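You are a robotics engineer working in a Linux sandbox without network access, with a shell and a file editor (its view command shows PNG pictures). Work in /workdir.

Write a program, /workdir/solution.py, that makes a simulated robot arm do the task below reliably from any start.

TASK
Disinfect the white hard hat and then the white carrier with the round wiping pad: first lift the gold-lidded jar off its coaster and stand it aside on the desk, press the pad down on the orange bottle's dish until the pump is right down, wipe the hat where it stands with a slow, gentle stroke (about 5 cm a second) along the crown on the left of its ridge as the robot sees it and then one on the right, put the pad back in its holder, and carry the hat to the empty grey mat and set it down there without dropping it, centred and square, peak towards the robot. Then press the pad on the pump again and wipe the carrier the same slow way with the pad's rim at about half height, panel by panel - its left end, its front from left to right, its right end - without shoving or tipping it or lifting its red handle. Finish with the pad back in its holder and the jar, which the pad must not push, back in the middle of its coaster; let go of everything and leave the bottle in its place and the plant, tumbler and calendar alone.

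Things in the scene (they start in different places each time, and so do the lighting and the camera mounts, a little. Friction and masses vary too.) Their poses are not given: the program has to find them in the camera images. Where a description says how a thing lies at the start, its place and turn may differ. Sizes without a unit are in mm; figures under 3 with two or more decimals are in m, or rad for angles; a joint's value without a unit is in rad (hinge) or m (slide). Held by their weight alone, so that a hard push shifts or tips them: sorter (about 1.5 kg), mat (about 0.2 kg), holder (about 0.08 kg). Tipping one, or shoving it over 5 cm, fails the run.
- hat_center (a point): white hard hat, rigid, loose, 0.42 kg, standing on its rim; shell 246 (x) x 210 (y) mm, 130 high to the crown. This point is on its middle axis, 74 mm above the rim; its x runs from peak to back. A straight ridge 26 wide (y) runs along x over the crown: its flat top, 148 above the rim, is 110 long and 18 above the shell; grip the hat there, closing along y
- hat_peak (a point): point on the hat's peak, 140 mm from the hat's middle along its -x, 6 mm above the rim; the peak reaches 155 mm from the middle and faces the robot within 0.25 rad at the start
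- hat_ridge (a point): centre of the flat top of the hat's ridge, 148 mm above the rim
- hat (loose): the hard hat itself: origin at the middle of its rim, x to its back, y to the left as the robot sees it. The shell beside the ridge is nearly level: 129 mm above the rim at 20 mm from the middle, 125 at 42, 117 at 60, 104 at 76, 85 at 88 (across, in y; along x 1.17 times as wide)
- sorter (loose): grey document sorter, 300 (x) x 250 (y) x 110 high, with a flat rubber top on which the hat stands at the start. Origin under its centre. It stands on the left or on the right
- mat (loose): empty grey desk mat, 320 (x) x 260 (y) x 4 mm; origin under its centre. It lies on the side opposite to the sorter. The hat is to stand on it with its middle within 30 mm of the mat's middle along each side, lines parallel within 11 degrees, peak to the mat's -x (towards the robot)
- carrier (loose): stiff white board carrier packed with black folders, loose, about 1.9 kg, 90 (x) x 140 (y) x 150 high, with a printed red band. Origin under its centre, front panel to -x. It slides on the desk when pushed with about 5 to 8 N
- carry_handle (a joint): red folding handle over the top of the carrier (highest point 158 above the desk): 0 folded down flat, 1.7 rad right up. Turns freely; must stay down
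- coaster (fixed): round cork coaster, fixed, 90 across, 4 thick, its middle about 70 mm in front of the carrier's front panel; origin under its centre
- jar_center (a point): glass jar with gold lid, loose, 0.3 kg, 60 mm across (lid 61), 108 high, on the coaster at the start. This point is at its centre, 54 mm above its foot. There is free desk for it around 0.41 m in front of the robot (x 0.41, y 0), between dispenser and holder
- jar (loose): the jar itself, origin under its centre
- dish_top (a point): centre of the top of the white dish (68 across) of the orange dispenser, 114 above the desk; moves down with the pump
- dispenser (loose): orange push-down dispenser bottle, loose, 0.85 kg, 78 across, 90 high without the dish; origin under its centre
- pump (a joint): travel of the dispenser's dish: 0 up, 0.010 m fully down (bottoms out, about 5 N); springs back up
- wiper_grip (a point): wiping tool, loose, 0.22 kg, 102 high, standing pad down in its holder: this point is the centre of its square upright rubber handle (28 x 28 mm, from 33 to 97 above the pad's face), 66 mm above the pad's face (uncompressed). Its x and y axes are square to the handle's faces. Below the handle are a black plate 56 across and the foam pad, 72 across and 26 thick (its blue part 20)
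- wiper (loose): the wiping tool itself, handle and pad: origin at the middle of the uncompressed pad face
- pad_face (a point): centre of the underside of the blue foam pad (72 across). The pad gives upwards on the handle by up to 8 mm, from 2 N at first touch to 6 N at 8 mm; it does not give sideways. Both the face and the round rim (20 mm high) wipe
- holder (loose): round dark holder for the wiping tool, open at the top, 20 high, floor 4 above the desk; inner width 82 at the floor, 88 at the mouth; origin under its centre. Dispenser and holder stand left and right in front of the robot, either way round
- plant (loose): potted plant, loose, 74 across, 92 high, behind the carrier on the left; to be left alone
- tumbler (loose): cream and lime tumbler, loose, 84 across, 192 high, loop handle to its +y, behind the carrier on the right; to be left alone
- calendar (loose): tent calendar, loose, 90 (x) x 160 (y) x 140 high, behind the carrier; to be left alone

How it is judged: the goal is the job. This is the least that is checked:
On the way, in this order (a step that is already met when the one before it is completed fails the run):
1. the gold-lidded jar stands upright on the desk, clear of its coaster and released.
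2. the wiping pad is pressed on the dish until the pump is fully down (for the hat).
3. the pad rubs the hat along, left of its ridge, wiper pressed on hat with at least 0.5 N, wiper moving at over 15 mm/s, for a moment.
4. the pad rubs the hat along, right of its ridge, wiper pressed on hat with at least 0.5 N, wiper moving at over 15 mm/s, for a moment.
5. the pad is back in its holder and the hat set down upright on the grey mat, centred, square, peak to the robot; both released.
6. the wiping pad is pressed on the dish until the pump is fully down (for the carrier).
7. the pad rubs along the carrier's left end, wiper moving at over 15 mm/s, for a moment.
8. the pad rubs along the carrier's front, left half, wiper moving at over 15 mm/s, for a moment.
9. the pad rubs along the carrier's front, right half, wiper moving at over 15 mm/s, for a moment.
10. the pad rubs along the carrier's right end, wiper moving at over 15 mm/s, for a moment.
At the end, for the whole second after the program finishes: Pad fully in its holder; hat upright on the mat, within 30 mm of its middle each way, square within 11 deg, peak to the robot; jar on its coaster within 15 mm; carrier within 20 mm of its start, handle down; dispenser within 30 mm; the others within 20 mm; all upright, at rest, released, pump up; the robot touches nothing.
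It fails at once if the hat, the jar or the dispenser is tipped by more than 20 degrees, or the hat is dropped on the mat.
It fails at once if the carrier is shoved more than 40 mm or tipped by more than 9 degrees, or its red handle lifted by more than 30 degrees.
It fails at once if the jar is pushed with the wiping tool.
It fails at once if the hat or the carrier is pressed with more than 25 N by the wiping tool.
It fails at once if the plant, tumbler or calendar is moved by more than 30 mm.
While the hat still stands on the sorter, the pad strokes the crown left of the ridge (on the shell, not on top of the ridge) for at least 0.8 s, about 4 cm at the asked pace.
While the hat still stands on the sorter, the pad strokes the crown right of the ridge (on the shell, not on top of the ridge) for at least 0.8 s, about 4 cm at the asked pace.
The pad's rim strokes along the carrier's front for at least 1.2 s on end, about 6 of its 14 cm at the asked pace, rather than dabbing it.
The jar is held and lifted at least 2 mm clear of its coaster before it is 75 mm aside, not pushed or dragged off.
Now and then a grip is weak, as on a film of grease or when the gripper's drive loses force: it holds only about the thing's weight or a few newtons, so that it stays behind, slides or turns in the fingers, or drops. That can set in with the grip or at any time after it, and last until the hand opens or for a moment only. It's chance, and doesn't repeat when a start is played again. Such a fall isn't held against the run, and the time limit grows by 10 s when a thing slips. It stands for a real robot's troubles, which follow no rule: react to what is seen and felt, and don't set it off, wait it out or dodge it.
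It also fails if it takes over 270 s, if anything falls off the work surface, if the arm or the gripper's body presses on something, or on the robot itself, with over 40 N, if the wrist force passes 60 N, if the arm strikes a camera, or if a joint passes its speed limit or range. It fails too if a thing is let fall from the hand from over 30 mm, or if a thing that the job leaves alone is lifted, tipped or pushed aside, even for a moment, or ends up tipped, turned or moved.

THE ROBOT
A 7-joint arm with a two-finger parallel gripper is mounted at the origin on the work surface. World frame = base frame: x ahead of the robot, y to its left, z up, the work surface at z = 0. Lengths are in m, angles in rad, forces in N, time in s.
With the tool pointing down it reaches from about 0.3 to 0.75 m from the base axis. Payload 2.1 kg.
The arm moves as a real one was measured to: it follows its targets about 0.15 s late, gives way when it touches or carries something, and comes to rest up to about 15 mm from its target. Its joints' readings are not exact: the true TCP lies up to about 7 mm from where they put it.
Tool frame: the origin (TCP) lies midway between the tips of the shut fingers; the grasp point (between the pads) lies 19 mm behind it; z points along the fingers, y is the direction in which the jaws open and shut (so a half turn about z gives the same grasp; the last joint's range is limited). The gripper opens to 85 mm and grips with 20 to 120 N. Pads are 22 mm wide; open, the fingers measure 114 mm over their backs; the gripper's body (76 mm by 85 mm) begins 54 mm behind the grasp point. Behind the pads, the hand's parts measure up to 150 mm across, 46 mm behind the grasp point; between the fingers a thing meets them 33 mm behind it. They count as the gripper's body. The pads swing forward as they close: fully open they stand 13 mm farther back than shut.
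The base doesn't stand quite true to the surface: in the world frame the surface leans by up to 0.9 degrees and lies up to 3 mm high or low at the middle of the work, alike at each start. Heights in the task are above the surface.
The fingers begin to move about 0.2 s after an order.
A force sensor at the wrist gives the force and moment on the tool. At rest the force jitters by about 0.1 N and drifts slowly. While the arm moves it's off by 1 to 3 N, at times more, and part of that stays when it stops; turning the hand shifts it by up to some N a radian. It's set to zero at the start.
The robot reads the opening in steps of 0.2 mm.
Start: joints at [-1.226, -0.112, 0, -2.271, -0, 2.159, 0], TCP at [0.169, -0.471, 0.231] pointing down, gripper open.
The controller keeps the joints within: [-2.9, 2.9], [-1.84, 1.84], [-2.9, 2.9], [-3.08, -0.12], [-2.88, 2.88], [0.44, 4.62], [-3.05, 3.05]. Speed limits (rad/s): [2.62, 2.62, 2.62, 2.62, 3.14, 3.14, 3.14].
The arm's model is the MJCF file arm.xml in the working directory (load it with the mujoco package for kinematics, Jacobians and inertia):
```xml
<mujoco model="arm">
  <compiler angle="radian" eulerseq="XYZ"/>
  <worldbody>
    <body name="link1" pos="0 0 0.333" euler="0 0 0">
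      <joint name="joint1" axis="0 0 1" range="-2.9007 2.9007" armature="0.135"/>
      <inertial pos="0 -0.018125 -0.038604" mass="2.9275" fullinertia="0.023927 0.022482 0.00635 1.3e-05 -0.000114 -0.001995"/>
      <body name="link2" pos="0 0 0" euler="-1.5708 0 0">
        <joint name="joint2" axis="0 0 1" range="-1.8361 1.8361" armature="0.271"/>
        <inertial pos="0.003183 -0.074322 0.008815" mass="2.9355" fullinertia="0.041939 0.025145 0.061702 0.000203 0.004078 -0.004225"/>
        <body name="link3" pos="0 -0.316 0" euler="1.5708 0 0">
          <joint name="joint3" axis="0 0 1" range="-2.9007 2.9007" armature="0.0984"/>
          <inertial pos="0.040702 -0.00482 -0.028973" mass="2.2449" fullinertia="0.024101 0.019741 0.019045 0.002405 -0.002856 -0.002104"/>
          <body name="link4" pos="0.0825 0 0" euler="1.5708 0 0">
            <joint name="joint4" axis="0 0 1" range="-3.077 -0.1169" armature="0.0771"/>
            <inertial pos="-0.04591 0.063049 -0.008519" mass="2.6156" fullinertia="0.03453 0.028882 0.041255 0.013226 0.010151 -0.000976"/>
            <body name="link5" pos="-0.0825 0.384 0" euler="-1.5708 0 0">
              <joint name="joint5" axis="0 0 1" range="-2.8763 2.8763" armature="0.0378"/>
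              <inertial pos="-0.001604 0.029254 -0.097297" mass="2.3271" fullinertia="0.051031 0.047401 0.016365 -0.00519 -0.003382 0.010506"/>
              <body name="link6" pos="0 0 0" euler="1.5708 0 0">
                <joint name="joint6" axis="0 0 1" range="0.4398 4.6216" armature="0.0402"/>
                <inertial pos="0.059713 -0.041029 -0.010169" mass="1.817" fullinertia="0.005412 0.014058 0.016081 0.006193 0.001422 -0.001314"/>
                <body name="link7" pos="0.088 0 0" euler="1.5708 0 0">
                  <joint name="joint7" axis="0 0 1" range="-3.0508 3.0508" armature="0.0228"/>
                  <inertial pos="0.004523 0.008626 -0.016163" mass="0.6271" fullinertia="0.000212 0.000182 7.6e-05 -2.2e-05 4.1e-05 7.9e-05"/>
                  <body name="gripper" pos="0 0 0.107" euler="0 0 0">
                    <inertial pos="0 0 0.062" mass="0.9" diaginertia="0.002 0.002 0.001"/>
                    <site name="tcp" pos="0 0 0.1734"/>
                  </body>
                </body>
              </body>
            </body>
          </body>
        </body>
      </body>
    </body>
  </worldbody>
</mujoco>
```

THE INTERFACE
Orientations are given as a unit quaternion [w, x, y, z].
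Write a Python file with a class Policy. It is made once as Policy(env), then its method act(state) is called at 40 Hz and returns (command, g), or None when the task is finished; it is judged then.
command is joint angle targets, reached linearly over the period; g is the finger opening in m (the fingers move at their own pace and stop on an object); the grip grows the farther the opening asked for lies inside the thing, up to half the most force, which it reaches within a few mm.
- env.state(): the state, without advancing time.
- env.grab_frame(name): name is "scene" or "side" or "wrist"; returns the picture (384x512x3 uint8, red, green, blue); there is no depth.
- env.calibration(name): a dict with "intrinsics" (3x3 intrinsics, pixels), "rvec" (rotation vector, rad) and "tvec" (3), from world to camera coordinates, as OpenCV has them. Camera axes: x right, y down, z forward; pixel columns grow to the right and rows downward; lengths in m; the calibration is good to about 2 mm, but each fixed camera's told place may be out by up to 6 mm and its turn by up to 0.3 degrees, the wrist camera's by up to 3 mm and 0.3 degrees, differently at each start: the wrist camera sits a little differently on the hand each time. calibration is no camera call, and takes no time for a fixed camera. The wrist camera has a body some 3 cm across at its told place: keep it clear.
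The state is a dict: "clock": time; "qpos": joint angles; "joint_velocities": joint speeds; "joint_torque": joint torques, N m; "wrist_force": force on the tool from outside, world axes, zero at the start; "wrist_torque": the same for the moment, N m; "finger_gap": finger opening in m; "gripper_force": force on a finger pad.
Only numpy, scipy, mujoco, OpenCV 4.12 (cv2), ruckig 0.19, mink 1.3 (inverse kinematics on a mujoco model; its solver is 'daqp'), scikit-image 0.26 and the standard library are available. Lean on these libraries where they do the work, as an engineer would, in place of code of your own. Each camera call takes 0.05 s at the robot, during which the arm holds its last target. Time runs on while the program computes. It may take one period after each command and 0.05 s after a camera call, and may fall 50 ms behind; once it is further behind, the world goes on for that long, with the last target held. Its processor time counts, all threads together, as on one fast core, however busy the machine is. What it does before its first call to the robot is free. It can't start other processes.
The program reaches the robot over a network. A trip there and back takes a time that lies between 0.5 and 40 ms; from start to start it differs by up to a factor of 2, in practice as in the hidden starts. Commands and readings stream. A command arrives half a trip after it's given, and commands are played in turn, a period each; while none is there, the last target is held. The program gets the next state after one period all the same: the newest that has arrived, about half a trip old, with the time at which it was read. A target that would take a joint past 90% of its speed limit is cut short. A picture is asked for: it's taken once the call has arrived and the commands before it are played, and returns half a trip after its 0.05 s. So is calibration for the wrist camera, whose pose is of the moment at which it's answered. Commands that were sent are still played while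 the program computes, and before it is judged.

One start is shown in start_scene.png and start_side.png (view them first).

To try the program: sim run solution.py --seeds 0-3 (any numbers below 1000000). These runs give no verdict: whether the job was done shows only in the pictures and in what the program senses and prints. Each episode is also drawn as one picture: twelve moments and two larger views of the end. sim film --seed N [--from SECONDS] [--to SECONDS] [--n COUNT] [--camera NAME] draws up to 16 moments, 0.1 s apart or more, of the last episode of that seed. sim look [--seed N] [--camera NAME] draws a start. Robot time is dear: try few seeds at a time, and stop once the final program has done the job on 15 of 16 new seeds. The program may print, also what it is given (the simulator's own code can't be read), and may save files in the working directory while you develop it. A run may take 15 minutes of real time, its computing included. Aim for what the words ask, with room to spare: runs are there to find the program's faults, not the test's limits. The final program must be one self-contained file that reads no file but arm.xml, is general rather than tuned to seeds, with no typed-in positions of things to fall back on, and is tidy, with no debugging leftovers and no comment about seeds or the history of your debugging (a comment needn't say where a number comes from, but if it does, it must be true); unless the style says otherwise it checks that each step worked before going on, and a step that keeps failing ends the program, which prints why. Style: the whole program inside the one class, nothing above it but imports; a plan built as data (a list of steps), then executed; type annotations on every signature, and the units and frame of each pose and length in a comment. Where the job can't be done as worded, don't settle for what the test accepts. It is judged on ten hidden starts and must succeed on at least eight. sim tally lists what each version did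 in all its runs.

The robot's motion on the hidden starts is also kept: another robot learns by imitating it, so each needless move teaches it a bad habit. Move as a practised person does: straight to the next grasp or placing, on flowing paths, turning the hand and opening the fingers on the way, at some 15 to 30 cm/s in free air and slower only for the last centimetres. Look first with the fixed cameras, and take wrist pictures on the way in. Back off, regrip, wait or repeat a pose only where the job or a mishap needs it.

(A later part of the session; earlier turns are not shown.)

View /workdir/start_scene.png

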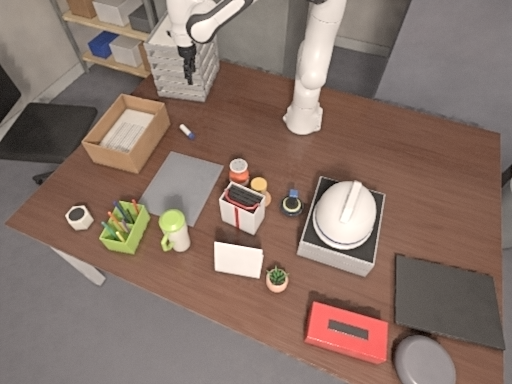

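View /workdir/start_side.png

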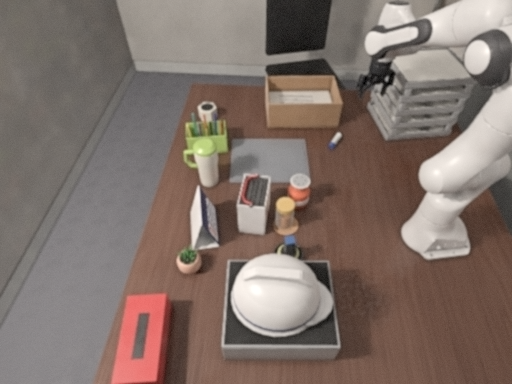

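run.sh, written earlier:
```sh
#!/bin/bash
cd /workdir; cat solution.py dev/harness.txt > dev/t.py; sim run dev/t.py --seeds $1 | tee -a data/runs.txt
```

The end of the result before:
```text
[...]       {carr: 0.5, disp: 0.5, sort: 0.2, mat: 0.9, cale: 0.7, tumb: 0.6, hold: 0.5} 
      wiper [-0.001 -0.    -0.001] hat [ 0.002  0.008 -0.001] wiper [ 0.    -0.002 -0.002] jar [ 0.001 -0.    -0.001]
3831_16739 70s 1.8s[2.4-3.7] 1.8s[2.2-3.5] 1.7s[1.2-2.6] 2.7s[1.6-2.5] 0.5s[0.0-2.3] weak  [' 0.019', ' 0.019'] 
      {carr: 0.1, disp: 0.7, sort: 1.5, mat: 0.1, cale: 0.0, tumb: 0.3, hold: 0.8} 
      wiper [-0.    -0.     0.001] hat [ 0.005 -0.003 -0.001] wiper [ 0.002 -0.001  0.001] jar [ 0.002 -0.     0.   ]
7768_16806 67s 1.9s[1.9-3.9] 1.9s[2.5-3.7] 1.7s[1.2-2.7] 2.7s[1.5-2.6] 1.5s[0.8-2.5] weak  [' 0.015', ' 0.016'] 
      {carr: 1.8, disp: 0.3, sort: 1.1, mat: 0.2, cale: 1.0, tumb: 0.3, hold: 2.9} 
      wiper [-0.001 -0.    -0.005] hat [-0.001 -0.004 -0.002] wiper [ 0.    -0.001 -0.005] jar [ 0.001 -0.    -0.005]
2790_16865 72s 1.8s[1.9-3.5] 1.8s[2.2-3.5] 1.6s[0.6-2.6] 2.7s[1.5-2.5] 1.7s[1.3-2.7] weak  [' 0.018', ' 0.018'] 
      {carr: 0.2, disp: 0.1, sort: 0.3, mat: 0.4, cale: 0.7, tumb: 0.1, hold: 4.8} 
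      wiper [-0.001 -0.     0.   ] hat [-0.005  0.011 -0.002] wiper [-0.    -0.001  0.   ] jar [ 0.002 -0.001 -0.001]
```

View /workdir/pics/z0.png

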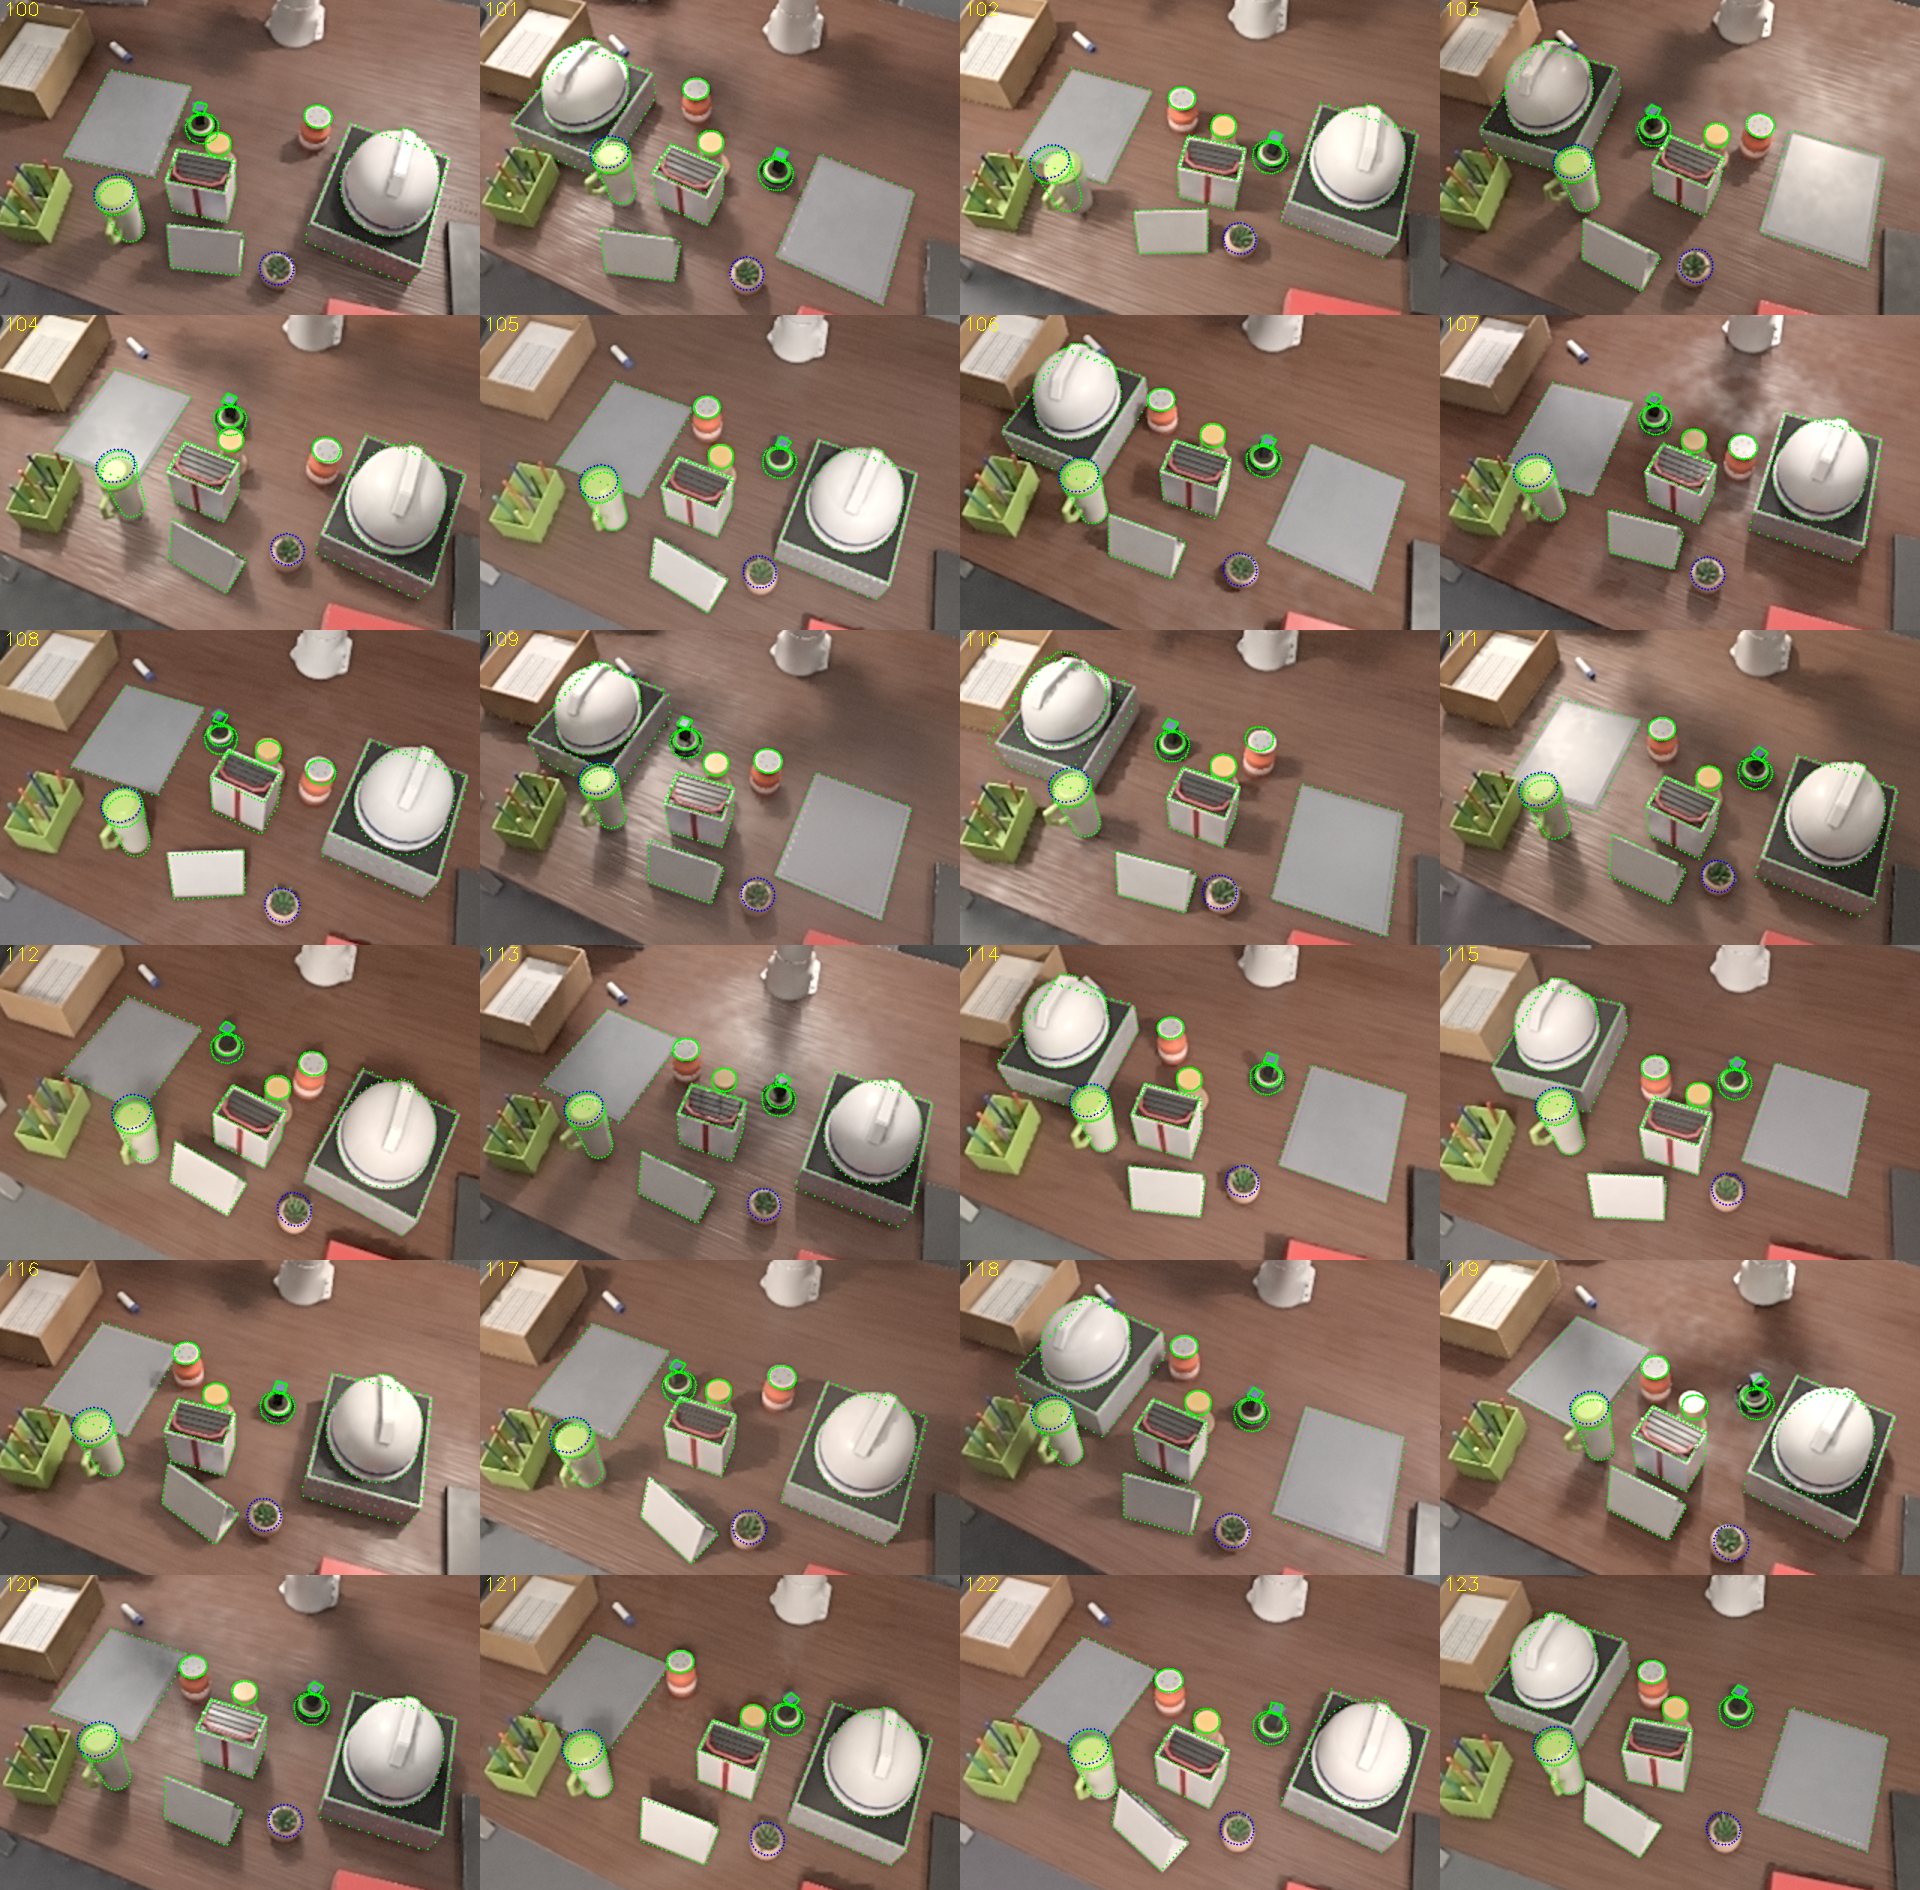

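```bash
cd /workdir && wc solution.py && cat -n solution.py | sed -n 1,520p
```

```bash
cd /workdir && cat dev/run.sh dev/harness.txt dev/ev.py dev/sv.py; sim tally
```

```text
 1035  6957 59855 solution.py
     1	import itertools
     2	from collections import deque
     3	from collections.abc import Callable, Generator, Sequence
     4	from typing import Any, NamedTuple
     5	
     6	import cv2
     7	import mink
     8	import mujoco
     9	import numpy as np
    10	import ruckig
    11	from scipy.spatial.transform import Rotation
    12	
    13	
    14	class Policy:
    15	    """Disinfects the hard hat and the carrier with the wiping pad.
    16	
    17	    Units are m, rad, N and s throughout. Frames:
    18	      world  the robot's base: x ahead, y left, z up
    19	      tool   origin at the TCP, z along the fingers, y along the jaws' travel
    20	      own    a thing's frame: origin under its middle, z up
    21	    A pose is [x, y, z, yaw, pitch] in the world: a turn about z, then one about the turned y.
    22	    A thing's pose is that of its own frame. A hand pose is that of the TCP; at
    23	    yaw = pitch = 0 the fingers point down and close along world y.
    24	    """
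    25	
    26	    Command = tuple[np.ndarray, float]  # joint targets (rad), finger opening (m)
    27	    Motion = Generator[Command, None, Any]
    28	
    29	    class Mishap(Exception):
    30	        """A step did not work out."""
    31	
    32	    class Step(NamedTuple):
    33	        title: str
    34	        holding: str | None  # the thing that has to be in the hand for this step
    35	        action: Callable[..., Generator]
    36	        args: tuple = ()
    37	
    38	    class Grip(NamedTuple):
    39	        width: float    # m, between the jaws when held
    40	        opening: float  # m, to pass over the thing
    41	        height: float   # m, of the TCP in the thing's own frame
    42	        lift: float     # m, world z, to clear what it stands on or in
    43	        weight: float   # N
    44	
    45	    class View(NamedTuple):
    46	        cues: dict[str, np.ndarray]  # one image per colour cue
    47	        matrix: np.ndarray           # 3x4, world (m) to pixels
    48	        eye: np.ndarray              # camera position, m, world
    49	        blind: np.ndarray | None     # non-zero where the hand hides the scene
    50	
    51	    PERIOD = 0.025  # s
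    52	    TRIES = 4       # per step
    53	
    54	    # The arm's servo, identified from logged motion: a joint spring and damper plus a
    55	    # Cartesian pair at the flange, behind a dead time and against dry friction.
    56	    JOINT_SPRING = np.array([40.0, 30, 50, 25, 35, 25, 10])      # N m/rad
    57	    JOINT_DAMPER = np.array([4.0, 6, 5, 5, 3, 2, 1])             # N m s/rad
    58	    FLANGE_SPRING = np.array([750.0, 750, 750, 15, 15, 15])      # N/m, N m/rad
    59	    FLANGE_DAMPER = np.array([37.0, 37, 37, 2, 2, 2])            # N s/m, N m s/rad
    60	    FRICTION = np.array([0.83, 1.2, 0.7, 1.0, 0.7, 0.9, 0.5])    # N m
    61	    SAG = 2.8                                                    # N, weight at the flange that it does not offset
    62	    DEAD_TIME = 4                                                # periods
    63	    # True minus read joint angles (rad), from a bundle adjustment of wrist pictures.
    64	    JOINT_OFFSET = np.array([0.0, 0.0, 0.003, 0.0, 0.021, 0.0, -0.036])
    65	    FLANGE_TO_TCP = 0.1734  # m, tool z
    66	
    67	    FREE_SPEED = 0.25    # m/s
    68	    CLIMB_SPEED = 0.18   # m/s, up and down
    69	    NEAR_SPEED = 0.06    # m/s, the last centimetres
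    70	    TOUCH_SPEED = 0.02   # m/s, feeling for a surface
    71	    WIPE_SPEED = 0.05    # m/s
    72	    MARGIN = 0.015       # m, kept round everything when travelling
    73	    HEADROOM = {('wiper', 'jar'): 0.035, ('hat', 'sorter'): 0.022}  # m, more of it for a load over a thing
    74	    UP = np.array([0, 0, 1.0, 0, 0])  # pose change of 1 m along world z
    75	
    76	    GRIPS = {
    77	        'jar': Grip(0.060, 0.085, 0.076, 0.040, 2.9),
    78	        'wiper': Grip(0.028, 0.056, 0.066, 0.024, 2.2),
    79	        'hat': Grip(0.025, 0.050, 0.132, 0.0, 4.1),
    80	    }
    81	    # What a thing is first spotted by: colour cue, its height (m, own frame) and its size (m).
    82	    MARKS = {
    83	        'jar': ('gold', 0.104, 0.06), 'wiper': ('blue', 0.100, 0.03), 'dispenser': ('orange', 0.060, 0.07),
    84	        'hat': ('white', 0.100, 0.15), 'plant': ('green', 0.075, 0.05),
    85	    }
    86	    # The room things take, as rounded boxes in their own frames (m):
    87	    # (x of the middle, half length, half width, rounding radius, top).
    88	    BULK = {
    89	        'jar': [(0, 0, 0, 0.031, 0.108)],
    90	        'wiper': [(0, 0, 0, 0.020, 0.102), (0, 0, 0, 0.036, 0.033)],
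    91	        'holder': [(0, 0, 0, 0.048, 0.020)],
    92	        'dispenser': [(0, 0, 0, 0.039, 0.114)],
    93	        'carrier': [(0, 0.045, 0.070, 0, 0.158)],
    94	        'sorter': [(0, 0.150, 0.125, 0, 0.110)],
    95	        'hat': [(0, 0.018, 0, 0.105, 0.085), (0, 0.015, 0, 0.088, 0.117), (0, 0.010, 0, 0.060, 0.130),
    96	                (0, 0.075, 0, 0.013, 0.148), (-0.080, 0, 0, 0.075, 0.015)],
    97	        'plant': [(0, 0, 0, 0.039, 0.092)],
    98	        'tumbler': [(0, 0, 0, 0.044, 0.192)],
    99	        'calendar': [(0, 0.025, 0.080, 0, 0.140), (0, 0.045, 0.080, 0, 0.060)],
   100	    }
   101	    # The hand and what it carries, as discs (m): (tool x of the middle, radius, height of the underside).
   102	    # Heights are above the TCP for the hand and above the thing's origin for a load.
   103	    HAND_DISCS = [(0, 0.045, 0.0), (0, 0.070, 0.050), (-0.078, 0.025, 0.120)]
   104	    LOAD_DISCS = {'jar': [(0, 0.031, 0)], 'wiper': [(0, 0.036, 0)], 'hat': [(0, 0.123, 0), (-0.080, 0.075, 0)]}
   105	    PAD_RADIUS = 0.036      # m
   106	    BASE = 0.004            # m, thickness of the coaster, the mat and the holder's floor
   107	    SORTER_TOP = 0.110      # m, sorter frame
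   108	    DISH_TOP = 0.114        # m, dispenser frame
   109	    CARRIER_HALF = np.array([0.045, 0.070])  # m, carrier frame x and y
   110	    FREE_DESK = np.array([0.41, 0.0])        # m, world: where the task says the jar may stand
   111	
   112	    # ------------------------------------------------------------------ the plan
   113	
   114	    def __init__(self, env: Any) -> None:
   115	        self.env = env
   116	        self.model = mujoco.MjModel.from_xml_path('arm.xml')
   117	        self.data = mujoco.MjData(self.model)
   118	        self.arm = mink.Configuration(self.model)
   119	        self.tcp_task = mink.FrameTask('tcp', 'site', position_cost=1.0, orientation_cost=1.0)
   120	        self.elbow_task = mink.PostureTask(self.model, cost=[0, 0, 0.05, 0, 0, 0, 0])
   121	        self.elbow_task.set_target(np.zeros(7))
   122	        self.shapes = self.build_shapes()
   123	
   124	        self.state: dict[str, Any] = {}
   125	        self.poses: dict[str, np.ndarray] = {}  # things' poses, world
   126	        self.held: str | None = None
   127	        self.in_hand = np.zeros(3)              # m, tool: the held thing's origin
   128	        self.lean = 0.0                         # its pitch less the hand's
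   129	        self.loose: str | None = None           # a thing that has to be looked for again
   130	        self.opening = 0.085                    # m, ordered
   131	        self.load = 0.0                         # N, carried weight
   132	        self.touching = False
   133	        self.press = np.zeros(3)                # N, world: extra push at the pad
   134	        self.target = np.zeros(5)               # hand pose now asked for, world
   135	        self.pending = np.zeros((0, 5))         # its increments for the coming periods
   136	        self.joint_targets: deque[np.ndarray] = deque(maxlen=self.DEAD_TIME + 1)
   137	        self.speed = np.zeros(7)                # rad/s, of the joint targets
   138	        self.slide = np.zeros(7)                # share of the friction being offset, -1 to 1
   139	        self.trim = np.array([0.17, 0, 0, -0.5, 0, -0.2, 0.06])  # N m, integral term, from its usual value
   140	        self.wrenches: deque[np.ndarray] = deque(maxlen=40)  # force (N) and moment (N m), world
   141	        self.camera = np.eye(4)                 # wrist camera's pose, tool frame
   142	        self.intrinsics = np.eye(3)
   143	        self.program = self.execute(self.build_plan())
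   144	
   145	    def act(self, state: dict[str, Any]) -> Command | None:
   146	        self.state = state
   147	        self.wrenches.append(np.r_[state['wrist_force'], state['wrist_torque']])
   148	        return next(self.program, None)
   149	
   150	    def build_plan(self) -> list[Step]:
   151	        step = self.Step
   152	        return [
   153	            step('find everything', None, self.survey),
   154	            step('stand the jar aside', 'jar', self.put_jar, ('aside',)),
   155	            step('press the pump for the hat', 'wiper', self.press_pump, ('hat',)),
   156	            step('wipe the hat left of its ridge', 'wiper', self.wipe_hat, (1,)),
   157	            step('wipe the hat right of its ridge', 'wiper', self.wipe_hat, (-1,)),
   158	            step('put the pad back', 'wiper', self.put_wiper),
   159	            step('carry the hat to the mat', 'hat', self.put_hat),
   160	            step('press the pump for the carrier', 'wiper', self.press_pump, ('carrier',)),
   161	            step("wipe the carrier's left end", 'wiper', self.wipe_panel, ((0, 1),)),
   162	            step("wipe the carrier's front", 'wiper', self.wipe_panel, ((-1, 0),)),
   163	            step("wipe the carrier's right end", 'wiper', self.wipe_panel, ((0, -1),)),
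   164	            step('put the pad back', 'wiper', self.put_wiper),
   165	            step('put the jar back on its coaster', 'jar', self.put_jar, ('coaster',)),
   166	            step('withdraw', None, self.withdraw),
   167	        ]
   168	
   169	    def execute(self, plan: list[Step]) -> Motion:
   170	        self.start_up()
   171	        for step in plan:
   172	            for attempt in range(self.TRIES):
   173	                try:
   174	                    if attempt:
   175	                        yield from self.recover()
   176	                    if step.holding and self.held != step.holding:
   177	                        yield from self.pick(step.holding)
   178	                    yield from step.action(*step.args)
   179	                    break
   180	                except self.Mishap as mishap:
   181	                    print(f"{self.state['clock']:.1f} s, {step.title}: {mishap}")
   182	            else:
   183	                print(f'Giving up: could not {step.title}.')
   184	                return
   185	
   186	    def check(self, condition: bool, complaint: str) -> None:
   187	        if not condition:
   188	            raise self.Mishap(complaint)
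   189	
   190	    # ------------------------------------------------------------------ the steps
   191	
   192	    def survey(self) -> Motion:
   193	        """Finds everything with the fixed cameras, then sharpens it from above the jar."""
   194	        self.find_all([self.fixed_view('scene'), self.fixed_view('side')])
   195	        yield from self.travel(self.pose(self.poses['jar'][:3] + (-0.015, 0, 0.26), self.poses['carrier'][3]))
   196	        view = yield from self.look()
   197	        rough = {name: pose.copy() for name, pose in self.poses.items()}
   198	        bases = {'dispenser': 0.0, 'carrier': 0.0, 'jar': self.BASE, 'wiper': self.BASE}  # m, above the desk
   199	        for name in bases:
   200	            self.refind(name, view)
   201	        desk = np.mean([self.poses[name][2] - base for name, base in bases.items()])  # m, world z
   202	        for name, base in bases.items():
   203	            self.poses[name][2] = desk + base
   204	            self.refind(name, view, height_spread=0.0003)
   205	        shift = np.mean([(self.poses[name] - rough[name])[:2] for name in ('dispenser', 'carrier', 'jar')], axis=0)
   206	        for name in ('hat', 'sorter', 'mat', 'plant', 'tumbler', 'calendar'):
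   207	            self.poses[name][:2] += shift
   208	            self.poses[name][2] = desk + (self.SORTER_TOP if name == 'hat' else 0.0)
   209	        for name, occupant in (('coaster', 'jar'), ('holder', 'wiper')):
   210	            self.poses[name] = self.pose(np.r_[self.poses[occupant][:2], desk])
   211	            self.sharpen(name, view, 0.008)
   212	        self.poses['aside'] = self.pose(np.r_[self.free_spot(), desk])
   213	
   214	    def free_spot(self) -> np.ndarray:
   215	        """The place (m, world x and y) on the free desk that leaves enough room round the jar."""
   216	        spots = self.FREE_DESK + np.array(list(itertools.product(np.linspace(-0.05, 0.01, 13), np.linspace(-0.05, 0.05, 21))))
   217	        room = np.min([np.linalg.norm(spots - self.poses[name][:2], axis=1) - wanted
   218	                       for name, wanted in (('coaster', 0.105), ('dispenser', 0.125), ('holder', 0.125))], axis=0)
   219	        return spots[np.argmax(np.minimum(room, 0) - 0.1 * np.linalg.norm(spots - self.FREE_DESK, axis=1))]
   220	
   221	    def pick(self, name: str) -> Motion:
   222	        """Grips a thing from above, lifts it clear and makes sure that it came along."""
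   223	        grip = self.GRIPS[name]
   224	        self.loose = name
   225	        if name == 'hat' and np.linalg.norm((self.goal() - self.hand_over(name))[:2]) > 0.05:
   226	            yield from self.travel(self.hand_over(name) + (-0.01, 0, 0.085, 0, 0), grip.opening)
   227	            self.refind(name, (yield from self.look()))
   228	        grasp = self.hand_over(name)
   229	        yield from self.travel(grasp + 0.012 * self.UP, grip.opening)
   230	        yield from self.go(grasp, self.NEAR_SPEED, blend=0.05)
   231	        self.touching, self.opening = True, grip.width - 0.010
   232	        yield from self.await_fingers()
   233	        self.check(abs(self.state['finger_gap'] - grip.width) < 0.004, f'the fingers did not close on the {name}')
   234	        self.held = name
   235	        self.note_grip(self.poses[name])
   236	        self.in_hand[1] = 0.0  # the jaws have centred it
   237	        self.touching, self.load = False, grip.weight
   238	        yield from self.go(self.goal() + grip.lift * self.UP, self.CLIMB_SPEED)
   239	        if name == 'wiper':  # the others go up by more than the fingers overlap them, so watch() tells if they stay behind
   240	            self.check_wiper((yield from self.look()))
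   241	
   242	    def hand_over(self, name: str) -> np.ndarray:
   243	        """The hand pose (world) that grips a thing where it stands."""
   244	        pose = self.poses[name]
   245	        yaw = {'jar': self.poses['carrier'][3], 'wiper': self.nearest_turn(pose[3], np.pi / 2, 0.0), 'hat': pose[3]}[name]
   246	        return self.pose(pose[:3] + (0, 0, self.GRIPS[name].height), yaw)
   247	
< truncated lines 249-283 >
...hand
   283	        return hand
   284	
   285	    def held_pose(self) -> np.ndarray:
   286	        """The held thing's pose (world) now."""
   287	        position, rotation = self.tcp()
   288	        return self.pose(position + rotation @ self.in_hand, self.target[3], self.target[4] + self.lean)
   289	
   290	    def put_jar(self, place: str) -> Motion:
   291	        """Carries the jar low over the desk and stands it on the free spot or the coaster."""
   292	        spot = self.poses[place][:3] + (0, 0, self.BASE if place == 'coaster' else 0.0)
   293	        hand = self.hand_for(spot, self.goal()[3])
   294	        yield from self.go(np.r_[hand[:2], self.goal()[2:]], self.CLIMB_SPEED, blend=0.2)
   295	        yield from self.set_down(hand, 0.04)
   296	        self.check_place('jar', self.wrist_view(), spot, 0.008 if place == 'coaster' else 0.02)
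   297	
   298	    def put_wiper(self) -> Motion:
   299	        floor = self.poses['holder'][:3] + (0, 0, self.BASE)
   300	        hand = self.hand_for(floor, self.poses['carrier'][3])
   301	        yield from self.travel(hand + 0.024 * self.UP)
   302	        yield from self.set_down(hand)
   303	        self.check_place('wiper', self.wrist_view(), floor, 0.010)
   304	
   305	    def put_hat(self) -> Motion:
   306	        mat = self.poses['mat']
   307	        hand = self.hand_for(mat[:3] + (0, 0, self.BASE), mat[3])
   308	        yield from self.travel(hand + 0.026 * self.UP)
   309	        yield from self.set_down(hand, 0.02)
   310	        view = self.wrist_view()
   311	        self.sharpen('mat', view, 0.020, 0.003)
   312	        mat = self.poses['mat']
   313	        self.check_place('hat', view, mat[:3] + (0, 0, self.BASE), 0.020)
   314	        self.check(abs(self.poses['hat'][3] - mat[3]) < 0.10, 'the hat is not square on the mat')
   315	
   316	    def set_down(self, hand: np.ndarray, early: float = 0.010) -> Motion:
   317	        """Lowers the held thing until it stands, at most 'early' (m) above this hand pose (world), and lets go."""
   318	        name = self.held
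   319	        yield from self.lower(hand, 0.016, 1.35 * self.GRIPS[name].weight)
   320	        self.check(self.tcp()[0][2] - hand[2] < early, f'the {name} has caught on something')
   321	        yield from self.let_go(hand[2] - self.in_hand[2])
   322	
   323	    def let_go(self, level: float) -> Motion:
   324	        """Opens the fingers on a thing that stands at a level (m, world z)."""
   325	        self.poses[self.held] = self.pose([*self.held_pose()[:2], level], self.target[3])
   326	        self.opening = self.GRIPS[self.held].opening
   327	        self.held, self.load, self.touching = None, 0.0, True
   328	        self.ease_off()
   329	        yield from self.await_fingers()
   330	        self.touching = False
   331	
   332	    def check_place(self, name: str, view: View, point: np.ndarray, tolerance: float) -> None:
   333	        """Makes sure that the thing just let go stands within a tolerance (m) of a point (m, world)."""
   334	        self.refind(name, view, reach=0.009)
   335	        miss = self.poses[name][:3] - point
   336	        self.check(np.linalg.norm(miss[:2]) < tolerance and abs(miss[2]) < 0.014, f'the {name} is off its place by {miss.round(3)} m')
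   337	        self.poses[name][2] = point[2]
   338	
   339	    def press_pump(self, next_up: str) -> Motion:
   340	        """Presses the pad on the dish until pump (10 mm) and pad (8 mm) have both bottomed out."""
   341	        dish = self.poses['dispenser'][:3] + (0, 0, self.DISH_TOP)
   342	        yaw = self.poses['hat'][3] if next_up == 'hat' else (self.goal()[3] + self.carrier_yaw()) / 2
   343	        hand = self.hand_for(dish, yaw)
   344	        self.check(self.state['gripper_force'] > 25, 'the grip has gone weak')
   345	        yield from self.travel(hand + 0.018 * self.UP)
   346	        pressed = yield from self.lower(hand, 0.034, 9.5, 0.035)
   347	        yield from self.wait(0.15)
   348	        depth = dish[2] - self.held_pose()[2]
   349	        self.check(pressed and 0.010 < depth < 0.026, f'the pump did not bottom out (depth {depth:.3f} m)')
   350	        self.ease_off()
   351	        self.touching = False
   352	
   353	    def wipe_hat(self, side: int) -> Motion:
   354	        """One stroke along the crown: side 1 is the left, front to back; -1 the right, back to front."""
   355	        start, end = self.plan_crown(side)
   356	        if np.linalg.norm((self.goal() - self.poses['hat'])[:2]) > 0.11:
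   357	            yield from self.travel(start + 0.038 * self.UP)
   358	            view = yield from self.look()
   359	            self.check_wiper(view)
   360	            self.refind('hat', view)
   361	            self.sharpen('sorter', view, 0.012, 0.004)
   362	            start, end = self.plan_crown(side)
   363	        else:
   364	            yield from self.travel(start + 0.020 * self.UP)
   365	        idle = self.idle_wrench()
   366	        met = yield from self.lower(start, 0.018, 1.8)
   367	        self.check(met and self.tcp()[0][2] - start[2] < 0.010, 'the pad did not meet the crown')
   368	        forces = yield from self.rub(end - start, -self.UP, 3.2, lambda: self.wrench()[2] - idle[2])
   369	        self.check(np.mean(forces > 1.0) > 0.75, 'the pad did not stay on the hat')
   370	        self.touching = False
   371	
   372	    def plan_crown(self, side: int) -> tuple[np.ndarray, np.ndarray]:
   373	        """First and last hand pose (world) of a stroke beside the ridge, moved towards the peak if out of reach."""
   374	        hat = self.poses['hat']
   375	
   376	        def at(x: float, y: float) -> np.ndarray:
   377	            return self.hand_for(self.to_world(hat, np.array([x, y, 0.127])), hat[3])
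   378	
   379	        aside = 0.013 + self.PAD_RADIUS + 0.009  # m, hat frame: half the ridge, the pad and a gap
   380	        back = next((x for x in np.linspace(0.045, 0.005, 9) if self.in_reach(at(x, side * aside) + 0.035 * self.UP)), 0.0)
   381	        front = max(back - 0.090, -0.060)
   382	        return (at(front, aside), at(back, aside)) if side == 1 else (at(back, -aside), at(front, -aside))
   383	
   384	    def in_reach(self, hand: np.ndarray) -> bool:
   385	        """Whether the elbow is still well bent at a hand pose (world) that points down."""
   386	        shoulder_to_wrist = np.hypot(np.linalg.norm(hand[:2]) - 0.088, hand[2] + 0.107 + self.FLANGE_TO_TCP - 0.333)  # m
   387	        return shoulder_to_wrist < 0.70
   388	
   389	    def carrier_yaw(self) -> float:
   390	        """The hand's yaw (world) at the carrier: jaws across the front, so the fingers clear the handle's pins."""
   391	        return self.nearest_turn(self.poses['carrier'][3] + np.pi / 2, np.pi, self.goal()[3])
   392	
   393	    def wipe_panel(self, outward: tuple[int, int]) -> Motion:
   394	        """One stroke with the pad's rim along the panel with this outward normal (carrier frame)."""
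   395	        carrier, yaw = self.poses['carrier'], self.carrier_yaw()
   396	        out = self.pose(self.rotation(carrier) @ np.r_[outward, 0])
   397	        start, end = (self.hand_for(point, yaw) for point in self.plan_stroke(np.array(outward)))
   398	        standoff = 0.009 * out
   399	        entry, leave = (np.r_[pose[:2], max(pose[2], self.rim_floor(pose + 1.3 * standoff)), pose[3:]] for pose in (start, end))
   400	        if self.beside_carrier():
   401	            yield from self.round_corner(entry + standoff, out)
   402	            yield from self.settle()
   403	        else:
   404	            yield from self.travel(entry + standoff)
   405	            self.check_wiper((yield from self.look()))
   406	        idle = self.wrench(4)
   407	        lever = self.FLANGE_TO_TCP + self.in_hand[2] - 0.010  # m, from the force sensor to the rim
   408	
   409	        def push() -> float:
   410	            moment = (self.wrench() - idle)[3:]
   411	            return (moment[0] * out[1] - moment[1] * out[0]) / lever
   412	
   413	        self.check((yield from self.feel(-0.021 * out, 0.015, lambda: push() > 0.6)), 'the pad did not meet the carrier')
   414	        if entry[2] > start[2]:
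   415	            yield from self.rub(start - entry, -out, 1.0, push)
   416	        forces = yield from self.rub(end - start, -out, 2.2, push)
   417	        if leave[2] > end[2]:
   418	            yield from self.rub(leave - end, -out, 0.8, push)
   419	        self.check(np.mean(forces > 0.4) > 0.85, 'the pad did not stay on the carrier')
   420	        self.touching = False
   421	        yield from self.go(self.goal() + 1.3 * standoff, self.NEAR_SPEED, blend=0.3)
   422	
   423	    def plan_stroke(self, outward: np.ndarray) -> np.ndarray:
   424	        """First and last position (m, world) of the pad's face along a panel.
   425	
   426	        The stroke is the longest stretch that the neighbours leave free with the rim at half
   427	        height; if they leave next to none, it is made just high enough to pass over them.
   428	        """
   429	        along = np.array([-outward[1], outward[0]])
   430	        reach = np.abs(along) @ self.CARRIER_HALF - 0.004
   431	        line = outward * (self.CARRIER_HALF + self.PAD_RADIUS) + np.linspace(-reach, reach, 41)[:, None] * along
   432	        for height in (0.065, 0.098, 0.116, 0.120):
   433	            points = self.to_world(self.poses['carrier'], np.c_[line, np.full(len(line), height)])
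   434	            free = self.clearance(points) < points[:, 2]
   435	            runs = [list(run) for is_free, run in itertools.groupby(range(len(free)), free.__getitem__) if is_free]
   436	            run = max(runs, key=len, default=[])
   437	            if len(run) > (0.6 if outward[0] else 0.28) * len(free):
   438	                return points[[run[0], run[-1]]]
   439	        raise self.Mishap('there is no room for the pad beside the carrier')
   440	
   441	    def clearance(self, points: np.ndarray) -> np.ndarray:
   442	        """For positions (m, world) of the pad beside the carrier, the height (m, world) that its face needs
   443	        for pad and knuckles to clear the neighbours."""
   444	        knuckle = 0.040 * self.rotation(self.poses['carrier'])[:2, 0]  # m, world, from the pad's axis
   445	        parts = ((0.0, self.PAD_RADIUS, 0.0), (knuckle, 0.022, 0.100), (-knuckle, 0.022, 0.100))  # shift, radius, height over the face
   446	        return np.max([self.top_near(name, points[:, :2] + shift, radius + (0.003 if name == 'sorter' else 0.008)) - height
   447	                       for name in self.BULK.keys() - {'carrier', 'wiper'} for shift, radius, height in parts], axis=0)
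   448	
   449	    def rim_floor(self, hand: np.ndarray) -> float:
   450	        """The lowest TCP height (m, world) at which a hand pose (world) beside the carrier clears its neighbours."""
   451	        return self.clearance(hand[None, :3])[0] + 0.008 + self.in_hand[2]
   452	
   453	    def beside_carrier(self) -> bool:
   454	        pad = self.held_pose()
   455	        return pad[2] < self.top_near('carrier', pad[None, :2], self.PAD_RADIUS + 0.02)[0]
   456	
   457	    def round_corner(self, hand: np.ndarray, out: np.ndarray) -> Motion:
   458	        """Takes the pad round a corner of the carrier to a hand pose (world) off the panel facing 'out'."""
   459	        here = self.goal()
   460	        corner = here + ((hand - here) @ out) * out
   461	        path = np.r_[np.linspace(here, corner, 8), np.linspace(corner, hand, 8)]
   462	        height = max(here[2], hand[2], *(self.rim_floor(pose) for pose in path[1:-1]))
   463	        stations = [np.r_[pose[:2], height, hand[3:]] for pose in (here, corner, hand)] + [hand]
   464	        for station, blend in zip(stations, (0.15, 0.4, 0.15, 0.0)):
   465	            if np.linalg.norm(station - self.goal()) > 0.001:
   466	                yield from self.go(station, self.CLIMB_SPEED, blend)
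   467	
   468	    def withdraw(self) -> Motion:
   469	        yield from self.go(self.goal() + 0.10 * self.UP, self.CLIMB_SPEED)
   470	        yield from self.settle()
   471	
   472	    # ------------------------------------------------------------------ mishaps
   473	
   474	    def watch(self) -> None:
   475	        """Raises a mishap when the held thing is gone or the hand runs into something."""
   476	        if self.held and self.state['finger_gap'] < self.GRIPS[self.held].width - 0.005:
   477	            name, below = self.held, self.held_pose()
   478	            if np.linalg.norm((below - self.poses[name])[:2]) > 0.02:
   479	                self.poses[name] = self.pose([*below[:2], self.poses['holder'][2]], below[3])
   480	            self.held, self.load = None, 0.0
   481	            raise self.Mishap(f'the {name} has slipped out of the fingers')
   482	        if not self.touching and len(self.pending) and np.linalg.norm((self.wrench(3) - self.idle_wrench())[:3]) > 20:
   483	            self.touching = True
   484	            self.halt()
   485	            raise self.Mishap('the hand has run into something')
   486	
   487	    def recover(self) -> Motion:
   488	        """Puts down what is still in the hand, so that it can be gripped afresh, and finds it again."""
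   489	        if self.touching:
   490	            self.halt()
   491	            self.ease_off()
   492	            self.touching = False
   493	            if self.held == 'wiper' and self.beside_carrier():
   494	                away = (self.goal() - self.poses['carrier']) * (1, 1, 0, 0, 0)
   495	                yield from self.go(self.goal() + 0.006 * away / np.linalg.norm(away), self.NEAR_SPEED)
   496	            elif self.held:
   497	                yield from self.go(self.goal() + 0.025 * self.UP, self.NEAR_SPEED)
   498	        else:
   499	            yield from self.brake()
   500	        if self.held:
   501	            yield from self.put_aside()
   502	        if self.loose:
   503	            yield from self.find_again(self.loose)
   504	
   505	    def put_aside(self) -> Motion:
   506	        """Gets a badly held thing safely out of the hand."""
   507	        name, pose = self.held, self.held_pose()
   508	        if name == 'wiper':
   509	            view = yield from self.look()
   510	            seen = self.sight_wiper(view)
   511	            if seen is not None:
   512	                self.note_grip(seen)
   513	            rest = self.pose(self.poses['holder'][:3] + (0, 0, self.BASE), self.poses['carrier'][3])
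   514	        elif name == 'jar':
   515	            rest = self.pose([*pose[:2], self.poses['coaster'][2]], pose[3])
   516	        else:
   517	            rests = (self.poses['sorter'] + self.SORTER_TOP * self.UP, self.poses['mat'] + self.BASE * self.UP)
   518	            rest = min(rests, key=lambda place: np.linalg.norm((place - pose)[:2]))
   519	        pose = self.held_pose()
   520	        if np.linalg.norm((rest - pose)[:2]) < 0.005:
```

```text
#!/bin/bash
cd /workdir; cat solution.py dev/harness.txt > dev/t.py; sim run dev/t.py --seeds $1 | tee -a data/runs.txt


import pickle as _pk, time as _tm, traceback as _tb
_Base = Policy
class _Env:
    def __init__(s, env, pol): s.e=env; s.p=pol
    def state(s): return s.e.state()
    def calibration(s,n): return s.e.calibration(n)
    def grab_frame(s,n):
        before=s.p.state; im=s.e.grab_frame(n); p=s.p
        p._w('pics',dict(name=n,img=im,cal=s.e.calibration(n) if n!='wrist' else None,before=before,st=s.e.state(),held=p.held,in_hand=p.in_hand.copy(),poses={k:v.copy() for k,v in p.poses.items()},step=p._step,camera=p.camera.copy(),K=p.intrinsics))
        return im
class Policy(_Base):
    def __init__(s, env):
        s._step=''; h='%04d_%d'%(int(abs(env.calibration('scene')['tvec'][0])*1e6)%10000,_tm.time()%100000); print('log',h)
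        s._f=open(f'data/r_{h}.pkl','wb',buffering=0)
        super().__init__(_Env(env,s))
    def _w(s,k,v): s._f.write(_pk.dumps((k,v)))
    def build_plan(s):
        def wrap(st):
            def f(*a):
                s._step=st.title; s._w('notes',(s.state['clock'],st.title)); return st.action(*a)
            return st._replace(action=f)
        return [wrap(x) for x in super().build_plan()]
    def fit(s,name,*a,**k):
        r=super().fit(name,*a,**k); s._w('notes',(s.state['clock'],'fit',name,r[0].copy(),r[1])); return r
    def check(s,c,m):
        s._w('notes',(s.state['clock'],'ok' if c else 'FAIL',m)); super().check(c,m)
    def act(s, st):
        try: r=super().act(st)
        except Exception: print(_tb.format_exc()); r=None
        if r is not None: s._w('log',(st,r,s.target.copy(),s.touching,s.held,s.trim.copy()))
        else:
            for n in ('scene','side','wrist'): s.env.grab_frame(n)
        return r
import sys; sys.path.insert(0,'dev'); sys.path.insert(0,'.')
from u import *
import re
def ev(h):
    d,P,view=loadrun(h); L=d['log']; N=d['notes']; t=np.array([l[0]['clock'] for l in L]); p=np.array([fk(l[0]['qpos']+P.JOINT_OFFSET)[0] for l in L]); v=np.linalg.norm(np.gradient(p,t,axis=0)[:,:2],axis=1)
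    F=np.array([l[0]['wrist_force'] for l in L]); T=np.array([l[0]['wrist_torque'] for l in L]); gf=np.array([l[0]['gripper_force'] for l in L]); held=np.array([bool(l[4]) for l in L]); o=[]
    ends=[n for n in N if len(n)==3 and 'did not stay' in n[2]]; mets=[n for n in N if len(n)==3 and 'did not meet' in n[2]]
    for e in ends:
        m=max(x[0] for x in mets if x[0]<e[0]); i,j=np.searchsorted(t,[m,e[0]]); j+=4
        if 'hat' in e[2]: f=F[:,2]-np.median(F[i-26:i-6,2]); th=1.0
        else: dT=(T-np.median(T[i-16:i-6],0))[:,:2]/.23; dirn=dT[i:j].mean(0); mv=(p[j]-p[i])[:2]; mv/=np.linalg.norm(mv); f=abs(dT@mv); th=.3
        ok=(f[i:j]>th)&(v[i:j]>.015); best=max([len(list(g)) for k,g in __import__('itertools').groupby(ok) if k] or [0]); o.append('%.1fs[%.1f-%.1f]'%(best/40,f[i+8:j-6].min(),f[i:j].max()))
    weak=t[held&(gf<30)]
    n=len(d['pics']); s=''
    if d['pics'][-2]['name']=='side' and n>5:
        a=[view(0),view(1)]; b=[view(n-3),view(n-2)]; P.poses={}; P.find_all(a); A=P.poses; mv={}
        for k in ('carrier','dispenser','sorter','mat','calendar','tumbler','holder'):
            r=[]
            for x,y in zip(a,b):
                r0,q0=P.fit(k,[x],A[k],1e-4); r1,q1=P.fit(k,[y],r0,1e-4)
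                if q1>.6*q0 and q1>.35: r.append(np.linalg.norm((r1-r0)[:2])*1000)
            mv[k[:4]]=round(min(r),1) if r else None
        s=str(mv).replace('np.float64','').replace("'",'').replace('(','').replace(')','')
    pl=[re.sub('the | is off its place by| m$','',x[2]) for x in N if len(x)==3 and 'off its place' in x[2]]
    print(h,'%.0fs'%t[-1],' '.join(o),'weak',weak[[0,-1]] if len(weak) else '', [x[2][-9:-3] for x in N if len(x)==3 and 'pump' in x[2]],'\n     ',s,'\n     ',*pl[1:])
for h in sys.argv[1:]: ev(h)
import sys,glob,time; sys.path.insert(0,'dev'); sys.path.insert(0,'.')
from u import *
from solution import Policy
P=Policy(None); ims=[]; P.place=P.to_world; Q={}
f0=P.fit
def fit(n,*a):
    r=f0(n,*a); Q[n]=r[1]; return r
P.fit=fit; allp=[]
for i in range(100,148):
    d=pickle.load(open(f'data/s{i}.pkl','rb'))
    vs=[P.make_view(d[n][0],d[n][1]['intrinsics'],P.extrinsics(d[n][1])) for n in ('scene','side')]
    P.poses={}
    try: P.find_all(vs)
    except Exception as e: print(i,e)
    allp.append({k:v.copy() for k,v in P.poses.items()})
    im=overlay(P,d['scene'][0],vs[0],P.poses,1,48) if 0 else overlay(P,d['scene'][0],vs[0],P.poses,2,48)
    for n,r,z in (('plant',.037,.06),('tumbler',.042,.19)):
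        for p in P.project(vs[0],P.lathe((r,z))+P.poses[n][:3]): cv2.circle(im,tuple((p*2).astype(int).tolist()),1,(0,0,255),-1)
    im=cv2.resize(im[200:620,190:830],(480,315),interpolation=cv2.INTER_AREA); cv2.putText(im,str(i),(3,15),0,.6,(255,255,0)); ims.append(im)
    P.poses['coaster']=P.poses['jar'].copy(); sp=P.free_spot(); ds=[np.linalg.norm(sp-P.poses[n][:2]) for n in ('coaster','dispenser','holder')]
    P.poses['jar']=P.pose([*sp,0]); P.poses['hat']=P.poses['mat'].copy(); o=[]
    for w in ((0,1),(-1,0),(0,-1)):
        try: s=P.plan_stroke(np.array(w)); o.append('%.0f@%.0f'%(np.linalg.norm(np.diff(s,axis=0))*1000,(s[0,2]-P.poses['carrier'][2])*1000))
        except Exception as e: o.append('NONE')
    print(i,np.array(list(Q.values())).round(2),sp,np.array(ds),o)
for n in allp[0]: a=np.array([p[n] for p in allp]); print(n,a.min(0)[:4],a.max(0)[:4],abs(a[:,1]).min().round(3))
for j in (0,1): save(f'pics/z{j}.png',np.vstack([np.hstack(ims[k:k+4]) for k in range(24*j,24*j+24,4)]))
version 1, dev/probe0.py: 2 runs, on seeds 0-1; peak wrist force 0 N, highest fall 0 mm, largest shift of a thing to be left alone 0 mm
version 2, dev/probe0.py: 58 runs, on seeds 2-11,100-147; peak wrist force 0 N, highest fall 0 mm, largest shift of a thing to be left alone 0 mm
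version 3, dev/probe1.py: 2 runs, on seeds 0-1; peak wrist force 2 N, highest fall 0 mm, largest shift of a thing to be left alone 0 mm
version 4, dev/t.py: 1 runs, on seeds 2; peak wrist force 12 N, highest fall 0 mm, largest shift of a thing to be left alone 0 mm
version 5, dev/t.py: 3 runs, on seeds 2-4; peak wrist force 14 N, highest fall 0 mm, largest shift of a thing to be left alone 0 mm
version 6, dev/t.py: 2 runs, on seeds 2-3; peak wrist force 10 N, highest fall 0 mm, largest shift of a thing to be left alone 0 mm
version 7, dev/t.py: 3 runs, on seeds 0-2; peak wrist force 16 N, highest fall 1 mm, largest shift of a thing to be left alone 0 mm
version 8, dev/t.py: 4 runs, on seeds 4-7; peak wrist force 13 N, highest fall 0 mm, largest shift of a thing to be left alone 0 mm
version 9, dev/t.py: 4 runs, on seeds 114,119,131,144; peak wrist force 11 N, highest fall 0 mm, largest shift of a thing to be left alone 0 mm
The program as it stands hasn't run.
```

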